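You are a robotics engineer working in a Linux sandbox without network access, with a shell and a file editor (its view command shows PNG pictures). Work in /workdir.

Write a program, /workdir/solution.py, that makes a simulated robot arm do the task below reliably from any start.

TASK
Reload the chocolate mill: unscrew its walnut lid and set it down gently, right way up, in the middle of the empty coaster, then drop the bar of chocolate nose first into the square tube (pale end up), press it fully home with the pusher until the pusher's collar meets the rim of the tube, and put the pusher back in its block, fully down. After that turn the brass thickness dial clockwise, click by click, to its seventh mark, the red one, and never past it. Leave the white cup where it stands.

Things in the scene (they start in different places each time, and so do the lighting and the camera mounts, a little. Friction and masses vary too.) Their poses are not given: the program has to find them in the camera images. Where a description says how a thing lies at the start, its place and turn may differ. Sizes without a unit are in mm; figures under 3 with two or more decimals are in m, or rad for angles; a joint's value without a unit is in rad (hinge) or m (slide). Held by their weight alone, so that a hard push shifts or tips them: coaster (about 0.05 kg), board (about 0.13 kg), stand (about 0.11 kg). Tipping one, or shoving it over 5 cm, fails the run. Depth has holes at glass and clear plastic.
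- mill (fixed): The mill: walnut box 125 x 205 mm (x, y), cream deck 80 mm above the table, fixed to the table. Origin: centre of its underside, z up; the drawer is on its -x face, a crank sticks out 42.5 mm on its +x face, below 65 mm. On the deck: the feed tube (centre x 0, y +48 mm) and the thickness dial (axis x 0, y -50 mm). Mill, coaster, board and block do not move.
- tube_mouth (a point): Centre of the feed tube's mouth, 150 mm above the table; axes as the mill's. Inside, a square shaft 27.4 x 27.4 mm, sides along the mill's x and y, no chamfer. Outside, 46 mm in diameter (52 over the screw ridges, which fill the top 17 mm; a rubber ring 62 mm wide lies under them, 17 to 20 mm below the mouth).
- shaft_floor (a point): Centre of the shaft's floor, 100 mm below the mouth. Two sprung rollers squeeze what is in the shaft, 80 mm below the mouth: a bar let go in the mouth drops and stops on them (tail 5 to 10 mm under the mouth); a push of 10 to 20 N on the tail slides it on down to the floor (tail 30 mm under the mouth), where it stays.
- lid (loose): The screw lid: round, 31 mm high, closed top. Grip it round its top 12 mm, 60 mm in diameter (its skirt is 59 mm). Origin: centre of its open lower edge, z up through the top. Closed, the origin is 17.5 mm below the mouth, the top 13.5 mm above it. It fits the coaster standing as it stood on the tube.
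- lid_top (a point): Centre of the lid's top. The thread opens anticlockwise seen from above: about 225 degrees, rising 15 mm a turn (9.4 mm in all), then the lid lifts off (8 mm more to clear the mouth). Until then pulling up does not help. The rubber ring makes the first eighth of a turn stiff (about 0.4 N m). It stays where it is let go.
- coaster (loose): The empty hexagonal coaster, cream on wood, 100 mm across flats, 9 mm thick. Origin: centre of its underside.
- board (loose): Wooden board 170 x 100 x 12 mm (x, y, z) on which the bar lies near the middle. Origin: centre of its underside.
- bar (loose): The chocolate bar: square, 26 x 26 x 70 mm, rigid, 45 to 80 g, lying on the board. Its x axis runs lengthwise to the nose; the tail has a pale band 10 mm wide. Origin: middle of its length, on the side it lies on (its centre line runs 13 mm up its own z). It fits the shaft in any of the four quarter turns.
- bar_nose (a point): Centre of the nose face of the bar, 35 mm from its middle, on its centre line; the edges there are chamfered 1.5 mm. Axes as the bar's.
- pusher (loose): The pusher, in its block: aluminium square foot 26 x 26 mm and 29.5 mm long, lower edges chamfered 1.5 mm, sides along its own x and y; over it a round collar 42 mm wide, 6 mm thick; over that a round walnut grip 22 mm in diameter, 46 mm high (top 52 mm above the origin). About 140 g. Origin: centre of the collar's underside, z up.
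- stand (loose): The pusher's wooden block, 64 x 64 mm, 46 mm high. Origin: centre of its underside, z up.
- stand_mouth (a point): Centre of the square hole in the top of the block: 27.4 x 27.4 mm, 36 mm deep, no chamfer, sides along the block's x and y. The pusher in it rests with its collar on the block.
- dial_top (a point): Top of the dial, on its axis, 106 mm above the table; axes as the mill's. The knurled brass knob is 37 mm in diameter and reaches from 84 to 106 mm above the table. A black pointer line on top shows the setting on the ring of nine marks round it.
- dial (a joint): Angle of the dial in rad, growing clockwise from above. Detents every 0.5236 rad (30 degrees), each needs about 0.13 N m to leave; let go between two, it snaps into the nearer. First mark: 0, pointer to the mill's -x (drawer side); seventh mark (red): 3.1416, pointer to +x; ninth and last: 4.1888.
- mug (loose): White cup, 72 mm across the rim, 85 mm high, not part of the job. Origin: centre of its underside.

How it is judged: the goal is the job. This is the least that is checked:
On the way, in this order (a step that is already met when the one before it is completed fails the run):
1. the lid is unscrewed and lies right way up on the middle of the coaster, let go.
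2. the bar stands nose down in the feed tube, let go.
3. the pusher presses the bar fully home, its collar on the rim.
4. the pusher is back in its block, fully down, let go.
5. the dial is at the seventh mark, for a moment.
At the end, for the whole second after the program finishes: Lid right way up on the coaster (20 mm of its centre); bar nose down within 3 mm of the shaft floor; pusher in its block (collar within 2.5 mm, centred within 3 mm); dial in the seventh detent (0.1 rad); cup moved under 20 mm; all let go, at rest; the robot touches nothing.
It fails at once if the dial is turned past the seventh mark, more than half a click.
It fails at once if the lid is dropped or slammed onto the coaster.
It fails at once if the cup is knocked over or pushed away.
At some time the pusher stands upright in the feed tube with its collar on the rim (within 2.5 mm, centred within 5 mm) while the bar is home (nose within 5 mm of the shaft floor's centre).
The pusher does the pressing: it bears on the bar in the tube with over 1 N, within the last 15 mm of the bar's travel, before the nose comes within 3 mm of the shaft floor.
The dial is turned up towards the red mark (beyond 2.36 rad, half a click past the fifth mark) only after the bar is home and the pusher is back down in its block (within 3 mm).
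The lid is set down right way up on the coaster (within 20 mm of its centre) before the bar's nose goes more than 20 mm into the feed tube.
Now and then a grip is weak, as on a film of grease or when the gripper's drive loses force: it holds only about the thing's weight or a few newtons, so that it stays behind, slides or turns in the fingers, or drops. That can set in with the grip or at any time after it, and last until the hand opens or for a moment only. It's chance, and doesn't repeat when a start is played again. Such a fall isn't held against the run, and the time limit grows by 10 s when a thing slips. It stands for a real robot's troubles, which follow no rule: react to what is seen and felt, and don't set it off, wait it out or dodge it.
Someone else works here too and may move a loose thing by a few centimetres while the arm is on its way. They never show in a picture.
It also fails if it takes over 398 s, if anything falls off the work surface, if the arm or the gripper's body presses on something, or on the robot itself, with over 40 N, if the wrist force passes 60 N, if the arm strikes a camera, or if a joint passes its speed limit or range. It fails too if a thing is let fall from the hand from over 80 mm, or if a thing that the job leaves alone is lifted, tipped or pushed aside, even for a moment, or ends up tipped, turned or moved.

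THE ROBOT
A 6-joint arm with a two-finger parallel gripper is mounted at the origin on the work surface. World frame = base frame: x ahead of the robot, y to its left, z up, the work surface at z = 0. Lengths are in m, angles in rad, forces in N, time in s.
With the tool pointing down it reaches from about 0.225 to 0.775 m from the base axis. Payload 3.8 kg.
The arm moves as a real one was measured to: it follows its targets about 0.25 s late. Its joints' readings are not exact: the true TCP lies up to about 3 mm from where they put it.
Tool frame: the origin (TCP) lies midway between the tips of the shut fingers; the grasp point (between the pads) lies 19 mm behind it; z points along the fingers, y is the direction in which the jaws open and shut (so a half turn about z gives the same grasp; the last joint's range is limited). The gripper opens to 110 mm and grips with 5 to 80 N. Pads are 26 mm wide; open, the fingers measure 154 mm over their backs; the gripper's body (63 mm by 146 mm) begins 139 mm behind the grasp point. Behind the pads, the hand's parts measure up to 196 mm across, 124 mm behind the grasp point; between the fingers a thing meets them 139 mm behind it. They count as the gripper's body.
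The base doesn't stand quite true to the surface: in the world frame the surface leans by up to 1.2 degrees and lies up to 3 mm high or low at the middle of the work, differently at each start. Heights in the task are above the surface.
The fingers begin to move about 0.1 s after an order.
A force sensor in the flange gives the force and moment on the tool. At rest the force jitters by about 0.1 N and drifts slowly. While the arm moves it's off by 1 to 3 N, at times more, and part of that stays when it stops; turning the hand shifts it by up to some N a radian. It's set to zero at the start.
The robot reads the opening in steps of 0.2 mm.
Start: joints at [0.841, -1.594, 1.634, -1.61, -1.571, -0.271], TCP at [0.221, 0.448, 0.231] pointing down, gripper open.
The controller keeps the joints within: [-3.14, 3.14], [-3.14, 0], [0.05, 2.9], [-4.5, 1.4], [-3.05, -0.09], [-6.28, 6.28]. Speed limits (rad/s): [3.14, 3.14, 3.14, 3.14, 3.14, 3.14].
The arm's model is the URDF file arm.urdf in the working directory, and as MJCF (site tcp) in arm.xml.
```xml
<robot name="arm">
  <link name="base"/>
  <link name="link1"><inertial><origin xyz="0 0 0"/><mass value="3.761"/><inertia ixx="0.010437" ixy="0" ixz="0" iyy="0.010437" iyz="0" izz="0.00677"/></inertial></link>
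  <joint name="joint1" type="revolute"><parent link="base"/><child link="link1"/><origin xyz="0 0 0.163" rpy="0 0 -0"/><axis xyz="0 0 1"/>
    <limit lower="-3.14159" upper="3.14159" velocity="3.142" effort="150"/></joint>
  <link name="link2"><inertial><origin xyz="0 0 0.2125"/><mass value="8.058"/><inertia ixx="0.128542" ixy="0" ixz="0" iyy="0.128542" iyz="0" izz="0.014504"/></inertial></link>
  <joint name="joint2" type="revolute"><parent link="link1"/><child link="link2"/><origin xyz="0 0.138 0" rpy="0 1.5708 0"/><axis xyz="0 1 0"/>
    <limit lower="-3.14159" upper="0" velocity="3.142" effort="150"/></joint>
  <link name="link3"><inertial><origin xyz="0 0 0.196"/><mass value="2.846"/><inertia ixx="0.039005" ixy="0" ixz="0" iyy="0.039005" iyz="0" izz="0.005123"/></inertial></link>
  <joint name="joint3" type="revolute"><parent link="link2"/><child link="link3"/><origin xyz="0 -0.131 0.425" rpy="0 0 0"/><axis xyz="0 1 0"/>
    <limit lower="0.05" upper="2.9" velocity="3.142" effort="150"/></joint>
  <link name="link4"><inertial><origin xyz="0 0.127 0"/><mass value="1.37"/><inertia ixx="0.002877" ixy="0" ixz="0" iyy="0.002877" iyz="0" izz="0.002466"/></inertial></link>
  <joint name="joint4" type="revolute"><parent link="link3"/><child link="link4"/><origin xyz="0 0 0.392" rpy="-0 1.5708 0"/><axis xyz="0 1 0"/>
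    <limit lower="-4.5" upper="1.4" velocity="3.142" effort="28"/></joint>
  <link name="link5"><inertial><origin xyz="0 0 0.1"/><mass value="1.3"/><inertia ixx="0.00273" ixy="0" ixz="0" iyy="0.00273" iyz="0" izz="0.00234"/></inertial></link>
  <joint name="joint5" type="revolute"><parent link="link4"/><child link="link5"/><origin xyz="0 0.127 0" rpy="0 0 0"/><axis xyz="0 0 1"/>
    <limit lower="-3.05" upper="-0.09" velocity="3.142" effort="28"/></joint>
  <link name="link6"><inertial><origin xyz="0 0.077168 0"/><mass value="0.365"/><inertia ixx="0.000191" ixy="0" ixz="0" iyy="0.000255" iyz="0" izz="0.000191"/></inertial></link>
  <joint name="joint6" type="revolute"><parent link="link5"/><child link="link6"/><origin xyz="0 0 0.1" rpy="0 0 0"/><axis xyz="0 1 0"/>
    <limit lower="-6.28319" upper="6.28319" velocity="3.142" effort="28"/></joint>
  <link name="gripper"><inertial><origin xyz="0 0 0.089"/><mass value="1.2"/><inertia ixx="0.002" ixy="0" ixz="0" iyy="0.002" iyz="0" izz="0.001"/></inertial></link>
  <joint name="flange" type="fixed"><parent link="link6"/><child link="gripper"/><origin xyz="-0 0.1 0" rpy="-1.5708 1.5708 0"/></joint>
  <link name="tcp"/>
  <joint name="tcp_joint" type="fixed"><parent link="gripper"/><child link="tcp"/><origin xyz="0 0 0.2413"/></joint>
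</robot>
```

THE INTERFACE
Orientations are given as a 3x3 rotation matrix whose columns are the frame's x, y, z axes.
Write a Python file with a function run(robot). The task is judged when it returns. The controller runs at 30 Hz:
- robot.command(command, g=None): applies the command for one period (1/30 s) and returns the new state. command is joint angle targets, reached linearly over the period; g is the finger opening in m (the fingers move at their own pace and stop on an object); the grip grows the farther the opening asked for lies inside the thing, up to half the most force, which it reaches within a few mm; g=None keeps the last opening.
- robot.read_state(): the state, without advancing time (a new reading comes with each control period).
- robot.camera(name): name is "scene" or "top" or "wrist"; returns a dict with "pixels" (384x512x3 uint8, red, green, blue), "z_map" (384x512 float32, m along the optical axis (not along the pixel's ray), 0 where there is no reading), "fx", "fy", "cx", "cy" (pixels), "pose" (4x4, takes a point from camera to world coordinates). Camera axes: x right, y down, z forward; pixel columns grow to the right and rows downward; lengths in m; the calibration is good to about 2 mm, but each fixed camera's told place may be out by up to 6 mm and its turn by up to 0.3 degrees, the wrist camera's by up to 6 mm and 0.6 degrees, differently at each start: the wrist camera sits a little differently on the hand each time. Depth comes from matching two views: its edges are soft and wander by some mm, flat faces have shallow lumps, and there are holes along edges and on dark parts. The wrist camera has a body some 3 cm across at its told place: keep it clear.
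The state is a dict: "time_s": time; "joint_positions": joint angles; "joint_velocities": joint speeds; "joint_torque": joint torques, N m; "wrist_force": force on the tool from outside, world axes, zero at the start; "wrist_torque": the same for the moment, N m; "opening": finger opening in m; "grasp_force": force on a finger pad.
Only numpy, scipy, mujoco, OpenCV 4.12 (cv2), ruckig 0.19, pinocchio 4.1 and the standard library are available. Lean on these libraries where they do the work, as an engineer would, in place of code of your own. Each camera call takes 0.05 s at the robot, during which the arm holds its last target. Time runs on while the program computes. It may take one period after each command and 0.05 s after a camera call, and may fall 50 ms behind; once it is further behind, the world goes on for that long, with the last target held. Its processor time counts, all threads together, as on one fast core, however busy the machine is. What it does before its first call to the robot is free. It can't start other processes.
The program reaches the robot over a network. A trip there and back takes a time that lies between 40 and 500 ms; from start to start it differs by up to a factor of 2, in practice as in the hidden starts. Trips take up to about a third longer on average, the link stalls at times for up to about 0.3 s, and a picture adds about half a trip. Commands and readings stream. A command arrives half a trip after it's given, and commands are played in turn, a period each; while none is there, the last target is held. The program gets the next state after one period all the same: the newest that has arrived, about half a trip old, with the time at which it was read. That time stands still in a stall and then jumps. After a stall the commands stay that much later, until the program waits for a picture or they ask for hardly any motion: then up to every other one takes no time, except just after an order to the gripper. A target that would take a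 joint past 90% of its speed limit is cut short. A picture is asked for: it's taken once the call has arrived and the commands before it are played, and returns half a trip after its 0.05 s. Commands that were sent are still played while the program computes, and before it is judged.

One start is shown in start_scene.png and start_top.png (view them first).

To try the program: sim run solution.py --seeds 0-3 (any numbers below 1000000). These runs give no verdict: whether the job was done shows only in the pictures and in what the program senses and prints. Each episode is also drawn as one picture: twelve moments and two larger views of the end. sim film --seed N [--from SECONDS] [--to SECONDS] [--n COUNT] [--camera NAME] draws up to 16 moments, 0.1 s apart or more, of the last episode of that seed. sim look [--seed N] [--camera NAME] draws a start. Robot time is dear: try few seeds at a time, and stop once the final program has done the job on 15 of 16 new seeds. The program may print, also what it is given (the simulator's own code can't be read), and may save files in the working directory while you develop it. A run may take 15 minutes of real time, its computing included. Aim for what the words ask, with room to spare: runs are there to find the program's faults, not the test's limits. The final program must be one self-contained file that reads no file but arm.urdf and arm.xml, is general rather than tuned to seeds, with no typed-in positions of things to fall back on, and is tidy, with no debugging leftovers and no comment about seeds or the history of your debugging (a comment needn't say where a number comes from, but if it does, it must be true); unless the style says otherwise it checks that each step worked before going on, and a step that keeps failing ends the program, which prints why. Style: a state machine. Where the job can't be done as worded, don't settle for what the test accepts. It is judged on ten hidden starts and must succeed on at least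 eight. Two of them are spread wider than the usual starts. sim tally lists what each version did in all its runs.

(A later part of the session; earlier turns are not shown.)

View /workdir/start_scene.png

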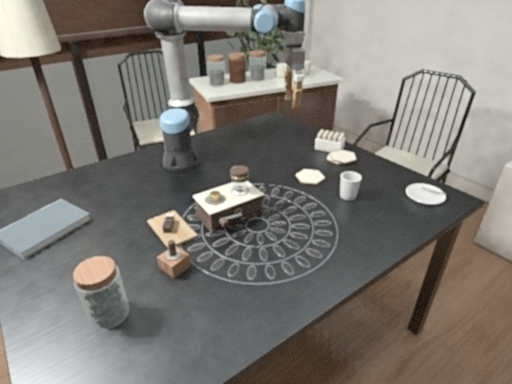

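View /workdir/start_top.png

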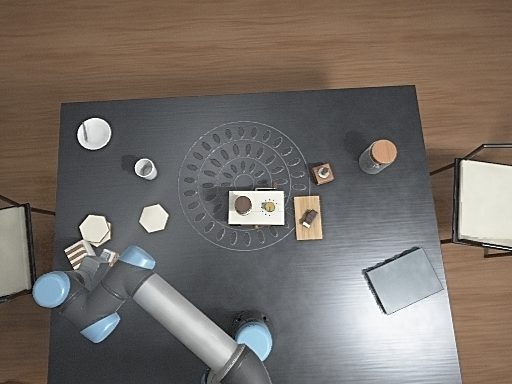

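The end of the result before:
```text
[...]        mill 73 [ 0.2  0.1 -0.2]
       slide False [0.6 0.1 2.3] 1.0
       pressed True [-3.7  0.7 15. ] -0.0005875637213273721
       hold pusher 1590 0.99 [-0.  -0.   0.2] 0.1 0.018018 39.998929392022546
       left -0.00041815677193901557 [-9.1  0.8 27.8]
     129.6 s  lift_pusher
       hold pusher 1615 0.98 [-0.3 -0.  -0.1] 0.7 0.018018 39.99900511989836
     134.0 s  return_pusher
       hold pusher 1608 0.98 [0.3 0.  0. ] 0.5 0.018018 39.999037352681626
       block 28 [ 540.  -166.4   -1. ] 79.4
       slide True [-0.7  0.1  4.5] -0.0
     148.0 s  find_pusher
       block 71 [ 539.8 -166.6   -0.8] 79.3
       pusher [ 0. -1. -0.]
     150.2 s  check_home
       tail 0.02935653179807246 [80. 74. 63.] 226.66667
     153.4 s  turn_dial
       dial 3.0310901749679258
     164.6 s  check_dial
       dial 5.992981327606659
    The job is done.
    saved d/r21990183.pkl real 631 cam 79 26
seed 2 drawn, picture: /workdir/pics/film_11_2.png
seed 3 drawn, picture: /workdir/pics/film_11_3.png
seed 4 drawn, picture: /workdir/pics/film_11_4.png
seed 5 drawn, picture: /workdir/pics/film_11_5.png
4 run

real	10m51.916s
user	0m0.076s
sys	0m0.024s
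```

```bash
cd /workdir; python - <<'E'
exec(open('off.py').read())
for n in ('d/r21971366.pkl','d/r21990183.pkl'):
    ps,l=load(n); t=np.array([s['time_s'] for _,_,s in l]); w=np.array([s['wall'] for _,_,s in l])
    print([(a,round(w[(t>=a)&(t<a+5)].mean()*1000)) for a in range(0,int(t[-1]),5)],w.sum())
ps,l=load('d/r21976498.pkl');show(l,84,90,8);print()
ims=[]
for n in ('d/r21976498.pkl','d/r21971366.pkl','d/r21980732.pkl','d/r21990183.pkl'):
    ps,l=load(n)
    for p in ps[-2:]:
        v=view(p,l); m=p['mill']; g=np.mgrid[-.036:.036:.0002,-.036:.036:.0002]; P=np.c_[-g[0].ravel(),-g[1].ravel(),0*g[0].ravel()]+DIAL_TOP
        im=v.sample(v.rgb,v.project(apply(m,P))[0].reshape(360,360,2))[...,::-1].astype(np.uint8).copy(); cv2.circle(im,(180,180),92,(255,0,0),1); cv2.line(im,(180,0),(180,360),(0,0,255),1); ims.append(im)
cv2.imwrite('m.png',np.vstack([np.hstack(ims[::2]),np.hstack(ims[1::2])]))
ps,l=load('d/r21980732.pkl');show(l,59.5,64,6);print()
ps,l=load('d/r21990183.pkl');show(l,22.5,32,10);print();show(l,122,131,5)
E
```

View /workdir/m.png

```text
[(0, 89), (5, 105), (10, 107), (15, 91), (20, 114), (25, 198), (30, 123), (35, 107), (40, 101), (45, 77), (50, 77), (55, 105), (60, 94), (65, 74), (70, 85), (75, 83), (80, 96), (85, 111), (90, 102), (95, 86), (100, 111), (105, 107), (110, 100), (115, 94), (120, 91), (125, 79), (130, 87), (135, 71)] 375.7620224952698
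[(0, 108), (5, 110), (10, 102), (15, 103), (20, 139), (25, 720), (30, 131), (35, 95), (40, 112), (45, 192), (50, 192), (55, 119), (60, 139), (65, 96), (70, 69), (75, 72), (80, 115), (85, 91), (90, 82), (95, 70), (100, 68), (105, 85), (110, 78), (115, 135), (120, 99), (125, 102), (130, 85), (135, 97), (140, 87), (145, 97), (150, 75), (155, 85), (160, 91)] 542.9759159088135
84.28 [ 617.1 -193.7   50.9] [ 0.  -0.2 15. ] -0.74 [-1.3 -1.8 -0.1] [-0.02 -0.02  0.02] 45.0 45.0 0.0
84.55 [ 617.1 -193.7   50.9] [-0.  -0.   3.2] -0.74 [-1.8 -1.5  0. ] [-0.01 -0.01  0.03] 45.0 45.0 0.0
84.80 [ 617.1 -193.7   50.9] [-0.   0.   0.5] -0.74 [-1.2 -1.1 -0.2] [-0.01 -0.    0.02] 10.0 45.0 0.0
85.08 [ 617.1 -193.7   50.9] [-0. -0.  0.] -0.74 [-1.1 -1.  -0.2] [-0.02  0.    0.04] 10.0 45.0 0.0
85.34 [ 617.1 -193.7   50.9] [-0.  0.  0.] -0.74 [-1.4 -0.9 -0. ] [0.04 0.01 0.01] 10.0 19.2 40.0
85.61 [ 617.1 -193.8   51.3] [ 0.  -0.  -0.4] -0.74 [-1.6 -1.1 -0.5] [-0.03 -0.    0.02] 10.0 20.6 6.2
85.88 [ 617.1 -193.8   54.5] [ 0.   0.  -3.6] -0.74 [-1.3 -1.1  0.3] [-0.04 -0.    0.03] 10.0 20.6 6.2
86.14 [ 617.1 -193.8   57.7] [-0.1  0.1 -6.4] -0.74 [-1.6 -1.  -0.6] [-0.02  0.01  0.02] 10.0 20.6 6.2
86.39 [ 617.1 -193.9   60.9] [-0.   0.1 -7.5] -0.74 [-1.1 -1.3 -0.8] [-0.05  0.01  0.02] 10.0 20.6 6.2
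86.67 [ 617.1 -193.9   62.9] [-0.   0.1 -6.4] -0.74 [-1.1 -1.5 -0.6] [-0.07 -0.03  0.03] 10.0 20.6 6.2
86.93 [ 617.1 -193.9   62.9] [-0.   0.  -3.2] -0.74 [-1.3 -1.  -0.7] [-0.07 -0.01  0.01] 10.0 20.6 6.2
87.20 [ 617.1 -193.9   62.9] [-0.   0.  -0.7] -0.74 [-1.2 -1.4 -0.8] [-0.06 -0.02  0.02] 10.0 20.3 6.2
87.47 [ 617.1 -193.9   62.9] [-0.  -0.  -0.1] -0.74 [-1.4 -1.2 -0.6] [-0.07 -0.04  0.02] 10.0 20.3 6.2
87.75 [ 617.1 -193.9   62.9] [-0.  -0.  -0.1] -0.74 [-1.5 -1.4 -1.1] [-0.08 -0.03  0.03] 10.0 20.3 6.2
89.00 [ 617.1 -193.9   62.9] [-0.  -0.  -0.1] -0.74 [-1.4 -1.  -0.7] [-0.06 -0.02  0.01] 10.0 20.3 6.2
89.25 [ 617.1 -193.9   62.1] [-0.  -0.   0.7] -0.74 [-1.2 -0.8 -0.7] [-0.07 -0.03  0.03] 10.0 20.3 6.2
89.53 [ 617.1 -193.9   61. ] [-0.  -0.   1.8] -0.74 [-1.3 -1.2 -0.4] [-0.05 -0.02  0.03] 10.0 20.3 6.2
89.79 [ 617.1 -193.9   59.9] [ 0.  -0.   2.4] -0.74 [-1.5 -1.4  0.8] [0.04 0.01 0.02] 10.0 20.3 6.2

59.53 [ 367.  -326.6   38.9] [-0.   0.  -0.8] -1.62 [-0.3  4.8 -2.9] [0.04 1.92 0.14] 14.0 24.7 11.2
59.73 [ 367.  -326.6   41.3] [-0.  -0.1 -3.2] -1.62 [-0.8  5.  -3. ] [0.05 1.92 0.15] 14.0 24.7 11.2
59.93 [ 367.  -326.5   43.7] [-0.1 -0.1 -5.6] -1.62 [-0.9  5.3 -3.3] [0.05 1.94 0.15] 14.0 24.7 11.2
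60.13 [ 367.1 -326.5   46.1] [-0.1 -0.1 -7.7] -1.62 [-0.4  5.2 -3.5] [0.02 2.05 0.14] 14.0 24.7 11.2
60.32 [ 367.1 -326.4   48.5] [-0.1 -0.1 -8.6] -1.62 [-0.4  4.9 -4.1] [0.03 2.04 0.13] 14.0 24.7 11.2
60.51 [ 367.1 -326.4   50.1] [-0.1 -0.1 -8.1] -1.62 [-1.2  4.6 -4. ] [0.   2.07 0.15] 14.0 24.7 11.2
60.71 [ 367.1 -326.4   50.1] [-0.1 -0.1 -5.7] -1.62 [-0.6  4.8 -3.9] [0.02 2.05 0.11] 14.0 24.7 11.2
60.92 [ 367.1 -326.4   50.1] [-0.1 -0.  -3.1] -1.62 [-0.3  4.3 -4.3] [0.02 2.06 0.12] 14.0 24.7 11.2
61.13 [ 367.1 -326.4   50.1] [-0. -0. -1.] -1.62 [-0.8  4.9 -4.3] [0.02 2.05 0.11] 14.0 24.5 11.2
61.33 [ 367.1 -326.4   50.1] [-0.   0.  -0.2] -1.62 [-0.9  4.4 -4.7] [0.02 2.05 0.12] 14.0 24.5 11.2
61.53 [ 367.1 -326.4   50.1] [-0.   0.  -0.1] -1.62 [-0.5  4.5 -4.5] [0.03 2.05 0.12] 14.0 24.5 11.2
61.71 [ 367.1 -326.4   50.1] [-0.   0.  -0.1] -1.62 [-0.7  4.6 -4. ] [0.02 2.05 0.12] 14.0 24.5 11.2
62.67 [ 367.1 -326.4   50.1] [-0.   0.  -0.1] -1.62 [-0.6  4.4 -4. ] [-0.    2.06  0.12] 14.0 24.5 11.2
62.88 [ 367.1 -326.4   49.9] [-0.   0.   0.2] -1.62 [-0.6  4.7 -4.3] [0.03 2.04 0.12] 14.0 24.5 11.2
63.09 [ 367.1 -326.4   49.1] [-0.   0.1  1. ] -1.62 [-0.8  4.5 -4.5] [-0.    2.05  0.12] 14.0 24.5 11.2
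63.29 [ 367.1 -326.4   48.3] [-0.   0.1  1.8] -1.62 [-0.7  4.4 -4.3] [0.01 2.05 0.11] 14.0 24.5 11.2
63.47 [ 367.1 -326.4   47.5] [0.  0.1 2.5] -1.62 [-0.8  4.5 -4. ] [0.03 2.04 0.13] 14.0 24.5 11.2
63.69 [ 367.1 -326.4   46.7] [0.  0.1 2.8] -1.62 [-0.5  4.4 -3.5] [0.01 1.96 0.14] 14.0 24.5 11.2
63.89 [ 367.1 -326.5   45.9] [0.  0.1 2.8] -1.62 [-0.9  4.3 -3.6] [0.03 1.96 0.12] 14.0 24.5 11.2

22.80 [438.   50.5 175.1] [0.  0.  5.4] -0.34 [ 3.6 -0.8  0. ] [-0.08 -0.21  0.08] 85.0 85.0 0.0
23.12 [438.   50.5 162. ] [ 0.   0.  15.4] -0.34 [ 3.4 -0.9  0.2] [-0.1  -0.19  0.08] 85.0 85.0 0.0
23.46 [438.   50.5 145.4] [ 0.  -0.  29.6] -0.34 [ 3.3 -0.7  0.6] [-0.08 -0.22  0.06] 85.0 85.0 0.0
23.80 [438.   50.5 144.4] [ 0.1 -0.  20.2] -0.34 [ 3.6 -1.3 -0.2] [-0.12 -0.23  0.08] 85.0 85.0 0.0
24.08 [438.   50.5 144.4] [ 0.  -0.   5.9] -0.34 [ 3.1 -1.4 -0.2] [-0.1  -0.21  0.07] 85.0 85.0 0.0
24.47 [438.   50.5 144.4] [-0.   0.   0.3] -0.34 [ 3.5 -0.8 -0.1] [-0.09 -0.22  0.09] 48.0 85.0 0.0
24.80 [438.   50.5 144.4] [-0.  0.  0.] -0.34 [ 3.4 -0.9  0.1] [-0.09 -0.22  0.08] 48.0 76.0 0.0
25.12 [438.   50.5 144.4] [ 0.  0. -0.] -0.34 [ 3.6 -1.1  0.2] [-0.09 -0.2   0.07] 48.0 58.4 3.8
25.46 [438.   50.5 144.9] [-0.   0.  -0.6] -0.34 [ 3.2 -0.7  0.1] [-0.08 -0.21  0.08] 48.0 58.9 2.0
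25.79 [438.   50.5 145.8] [-0.   0.  -1.5] -0.35 [ 3.6 -1.3  0.4] [-0.09 -0.2   0.06] 48.0 58.9 2.0
26.13 [438.   50.5 146.7] [ 0.  -0.  -1.8] -0.55 [ 2.9 -0.1  0.8] [-0.15 -0.23  0.04] 48.0 58.9 2.0
26.44 [438.   50.5 147.6] [ 0.  -0.1 -1.9] -0.86 [ 2.3 -0.7 -1.2] [-0.23 -0.24  0.01] 48.0 58.9 2.0
26.80 [438.   50.5 148.4] [ 0.1 -0.1 -1.9] -1.24 [ 0.6 -1.2 -0.4] [-0.24 -0.31 -0.04] 48.0 58.9 2.0
27.08 [438.   50.5 149.3] [ 0.1 -0.1 -2. ] -1.55 [ 0.9 -1.4  0.1] [-0.18 -0.35 -0.04] 48.0 58.9 2.0
27.46 [438.   50.5 150.2] [ 0.2  0.  -1.9] -1.96 [ 0.4 -1.6 -0.3] [-0.09 -0.3   0.  ] 48.0 58.9 2.0
27.79 [438.   50.5 151.1] [ 0.1  0.  -1.9] -2.33 [-1.9 -2.3 -0.3] [-0.05 -0.18  0.  ] 48.0 58.9 2.0
28.12 [438.   50.5 151.9] [ 0.1  0.1 -1.9] -2.70 [-2.4 -3.6  0.1] [-0.13 -0.    0.08] 48.0 58.9 2.0
28.47 [438.   50.5 152.8] [ 0.   0.  -1.9] -3.07 [-2.2 -5.1 -0.7] [-0.29  0.09  0.14] 48.0 58.9 2.0
28.80 [438.   50.5 153.7] [-0.  -0.  -1.9] -3.44 [-2.2 -6.6 -0.4] [-0.51  0.07  0.18] 48.0 58.9 2.0
29.09 [438.   50.5 154.5] [ 0.  -0.1 -2. ] -3.76 [ 0.1 -7.7 -1.3] [-0.62 -0.07  0.23] 48.0 58.9 2.0
29.45 [438.   50.5 154.8] [ 0.1 -0.1 -1.3] -4.15 [ 1.8 -8.1 -0.3] [-0.69 -0.28  0.26] 48.0 58.9 2.0
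29.80 [438.   50.5 154.8] [ 0.1 -0.1 -0.4] -4.52 [ 2.7 -7.2 -0.7] [-0.62 -0.47  0.28] 48.0 58.7 2.0
30.13 [438.   50.5 154.8] [ 0.1 -0.1  0. ] -4.69 [ 4.1 -7.  -0.4] [-0.52 -0.57  0.29] 48.0 58.7 2.0
30.46 [438.   50.5 154.8] [ 0.1 -0.   0.1] -4.71 [ 4.4 -6.6 -0.4] [-0.53 -0.56  0.29] 48.0 58.7 2.0
30.79 [438.   50.5 155.7] [ 0.1 -0.  -0.8] -4.71 [ 4.5 -6.9 -0.5] [-0.52 -0.58  0.28] 48.0 58.7 2.0
31.12 [438.   50.5 156.7] [ 0.1 -0.  -1.8] -4.71 [ 4.2 -6.5 -0.6] [-0.55 -0.59  0.28] 48.0 58.7 2.0
31.46 [438.   50.5 157.7] [ 0.1 -0.  -2.2] -4.71 [ 4.4 -7.  -0.3] [-0.53 -0.57  0.29] 48.0 58.7 2.0
31.79 [438.   50.5 158.7] [ 0.1 -0.  -2.2] -4.71 [ 3.9 -7.1 -0.8] [-0.54 -0.54  0.29] 48.0 58.4 2.0

122.00 [438.3  50.6 181.8] [-0.1  0.   3.3] -0.34 [ 3.6 -0.9 -1.4] [-0.09 -0.25  0.08] 10.0 18.0 40.0
122.19 [438.3  50.6 180.8] [-0.1  0.   3.7] -0.34 [ 3.8 -0.6 -1.5] [-0.08 -0.23  0.08] 10.0 18.0 40.0
122.36 [438.3  50.6 179.8] [-0.1  0.   4. ] -0.34 [ 3.2 -0.7 -1.4] [-0.07 -0.25  0.09] 10.0 18.0 40.0
122.53 [438.3  50.6 178.8] [-0.1  0.   4.2] -0.34 [ 3.2 -0.7 -1.5] [-0.08 -0.23  0.07] 10.0 18.0 40.0
122.69 [438.3  50.6 177.8] [-0.1  0.   4.3] -0.34 [ 3.4 -0.6 -1.5] [-0.08 -0.24  0.09] 10.0 18.0 40.0
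122.85 [438.3  50.6 176.8] [-0.1  0.   4.4] -0.34 [ 3.1 -0.7 -1.5] [-0.08 -0.23  0.09] 10.0 18.0 40.0
123.02 [438.3  50.6 175.8] [-0.1  0.   4.4] -0.34 [ 3.1 -1.  -1.9] [-0.1  -0.23  0.06] 10.0 18.0 40.0
123.20 [438.3  50.6 174.8] [-0.  -0.   4.4] -0.34 [ 3.1 -0.8  0.6] [-0.07 -0.32  0.08] 10.0 18.0 40.0
123.36 [438.3  50.6 173.8] [ 0.3 -0.   4.9] -0.34 [ 2.9 -0.7  7.5] [ 0.03 -0.11  0.08] 10.0 18.0 40.0
123.52 [438.3  50.6 172.8] [ 0.4 -0.1  5.1] -0.34 [ 2.9 -0.7  7.2] [-0.02 -0.17  0.07] 10.0 18.0 40.0
123.69 [438.3  50.6 171.8] [ 0.3 -0.1  4.8] -0.34 [ 4.1 -0.9  2.2] [-0.12 -0.46  0.07] 10.0 18.0 40.0
123.87 [438.3  50.6 170.8] [ 0.1 -0.   4.6] -0.34 [ 3.9 -0.5  0.8] [-0.11 -0.43  0.07] 10.0 18.0 40.0
124.03 [438.3  50.6 169.8] [ 0.1 -0.   4.5] -0.34 [ 3.1 -1.   0.1] [-0.09 -0.36  0.07] 10.0 18.0 40.0
124.20 [438.3  50.6 168.8] [ 0.1 -0.   4.5] -0.34 [ 3.3 -0.3  1. ] [-0.07 -0.38  0.07] 10.0 18.0 40.0
124.37 [438.3  50.6 167.8] [ 0.1 -0.   4.5] -0.34 [ 3.5 -0.8  1.4] [-0.08 -0.42  0.06] 10.0 18.0 40.0
124.53 [438.3  50.6 166.8] [ 0.1 -0.   4.6] -0.34 [ 3.6 -1.2  1.5] [-0.06 -0.41  0.08] 10.0 18.0 40.0
124.67 [438.3  50.6 165.8] [ 0.1 -0.   4.7] -0.34 [ 3.2 -0.8  1.3] [-0.08 -0.44  0.07] 10.0 18.0 40.0
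124.86 [438.3  50.6 164.8] [ 0.1 -0.   4.6] -0.34 [ 3.4 -0.5  1.3] [-0.06 -0.43  0.08] 10.0 18.0 40.0
125.02 [438.3  50.6 163.8] [ 0.1 -0.   4.7] -0.34 [ 3.6 -0.3  1.1] [-0.04 -0.39  0.08] 10.0 18.0 40.0
125.19 [438.3  50.6 162.8] [ 0.1 -0.   4.6] -0.34 [ 3.6 -0.6  1. ] [-0.05 -0.41  0.05] 10.0 18.0 40.0
125.35 [438.3  50.6 161.8] [ 0.1 -0.   4.6] -0.33 [ 3.7 -1.1  1. ] [-0.06 -0.44  0.07] 10.0 18.0 40.0
125.52 [438.3  50.6 160.8] [ 0.1 -0.   4.6] -0.33 [ 3.3 -0.4  1. ] [-0.06 -0.41  0.07] 10.0 18.0 40.0
125.70 [438.3  50.6 160. ] [ 0.1 -0.   4.3] -0.33 [ 3.9 -0.4  1. ] [-0.06 -0.44  0.08] 10.0 18.0 40.0
125.87 [438.3  50.6 160. ] [ 0.1 -0.   3.3] -0.33 [ 3.8 -0.5  1. ] [-0.05 -0.42  0.07] 10.0 18.0 40.0
126.03 [438.3  50.6 160. ] [ 0.1 -0.   2.4] -0.33 [ 3.9 -1.   1. ] [-0.07 -0.44  0.06] 10.0 18.0 40.0
126.19 [438.3  50.6 160. ] [ 0.1 -0.   1.4] -0.33 [ 3.5 -0.7  0.4] [-0.06 -0.42  0.06] 10.0 18.0 40.0
126.33 [438.3  50.6 160. ] [ 0.1 -0.   0.6] -0.33 [ 3.6 -0.7  0.6] [-0.04 -0.45  0.08] 10.0 18.0 40.0
126.53 [438.3  50.6 159.7] [ 0.1 -0.   0.5] -0.33 [ 4.  -0.5  0.8] [-0.06 -0.41  0.08] 10.0 18.0 40.0
126.70 [438.3  50.6 159.4] [ 0.1 -0.   0.7] -0.33 [ 4.1 -0.6  1.1] [-0.06 -0.42  0.08] 10.0 18.0 40.0
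126.86 [438.3  50.6 159.1] [ 0.1 -0.   1.1] -0.33 [ 3.8 -0.8  1.2] [-0.04 -0.42  0.08] 10.0 18.0 40.0
127.02 [438.3  50.6 158.7] [ 0.1 -0.   1.3] -0.33 [ 3.7 -0.4  0.7] [-0.07 -0.4   0.08] 10.0 18.0 40.0
127.16 [438.3  50.6 158.4] [ 0.1 -0.   1.5] -0.33 [ 3.9 -0.6  0.5] [-0.08 -0.42  0.07] 10.0 18.0 40.0
127.33 [438.3  50.6 158.1] [ 0.1 -0.   1.5] -0.33 [ 3.8 -0.8  1.2] [-0.07 -0.41  0.07] 10.0 18.0 40.0
127.51 [438.3  50.6 157.7] [ 0.1 -0.   1.6] -0.33 [ 3.7 -0.6  0.5] [-0.07 -0.37  0.06] 10.0 18.0 40.0
127.69 [438.3  50.6 157.4] [ 0.1 -0.   1.5] -0.33 [ 3.7 -0.7 -0.2] [-0.08 -0.4   0.05] 10.0 18.0 40.0
127.87 [438.3  50.6 157.1] [ 0.1 -0.   1.6] -0.33 [ 2.7 -0.3  4. ] [-0.01 -0.02  0.06] 10.0 18.0 40.0
128.03 [438.3  50.6 156.7] [ 0.3 -0.   1.8] -0.33 [ 1.7 -0.7  7.7] [0.1  0.27 0.08] 10.0 18.0 40.0
128.16 [438.3  50.6 156.4] [ 0.3 -0.   2.1] -0.33 [ 0.4 -0.3 10.6] [0.13 0.72 0.09] 10.0 18.0 40.0
128.32 [438.3  50.6 158.4] [ 0.4 -0.  -0. ] -0.33 [-1.5 -0.2 15. ] [0.21 1.25 0.11] 10.0 18.0 40.0
128.49 [438.3  50.6 158.4] [ 0.4 -0.  -0.2] -0.33 [-3.4  0.4 19.9] [0.3  1.86 0.12] 10.0 18.0 40.0
128.68 [438.3  50.6 158.4] [ 0.5 -0.  -0.3] -0.33 [-4.9  0.1 24.2] [0.41 2.51 0.14] 10.0 18.0 40.0
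129.61 [438.3  50.6 158.4] [ 0.2 -0.1  0.2] -0.33 [ 3.6 -0.8  2.9] [-0.13 -0.4   0.08] 10.0 18.0 40.0
129.80 [438.3  50.6 158.4] [ 0.2 -0.1  0.2] -0.33 [ 3.8 -1.   2.8] [-0.11 -0.38  0.08] 10.0 18.0 40.0
129.92 [438.3  50.6 159.6] [ 0.2 -0.  -1. ] -0.33 [ 3.8 -0.6  2.5] [-0.11 -0.4   0.06] 10.0 18.0 40.0
130.12 [438.3  50.6 161.6] [ 0.2 -0.  -3. ] -0.33 [ 3.6 -0.9  2.9] [-0.1  -0.39  0.07] 10.0 18.0 40.0
130.30 [438.3  50.6 163.6] [ 0.2 -0.1 -5. ] -0.33 [ 3.8 -0.9  3. ] [-0.13 -0.4   0.08] 10.0 18.0 40.0
130.44 [438.3  50.6 165.6] [ 0.2 -0.1 -6.9] -0.33 [ 3.8 -0.9  2.2] [-0.12 -0.46  0.08] 10.0 18.0 40.0
130.63 [438.3  50.6 167.6] [-0.1  0.  -8.3] -0.33 [ 3.3 -0.5 -1.8] [-0.06 -0.23  0.1 ] 10.0 18.0 40.0
130.79 [438.3  50.6 169.6] [-0.1  0.  -8.8] -0.33 [ 3.3 -0.8 -1.7] [-0.07 -0.25  0.07] 10.0 18.0 40.0
130.96 [438.3  50.6 170.4] [-0.1  0.  -7.7] -0.33 [ 3.4 -0.8 -1.9] [-0.07 -0.23  0.09] 10.0 18.0 40.0
```

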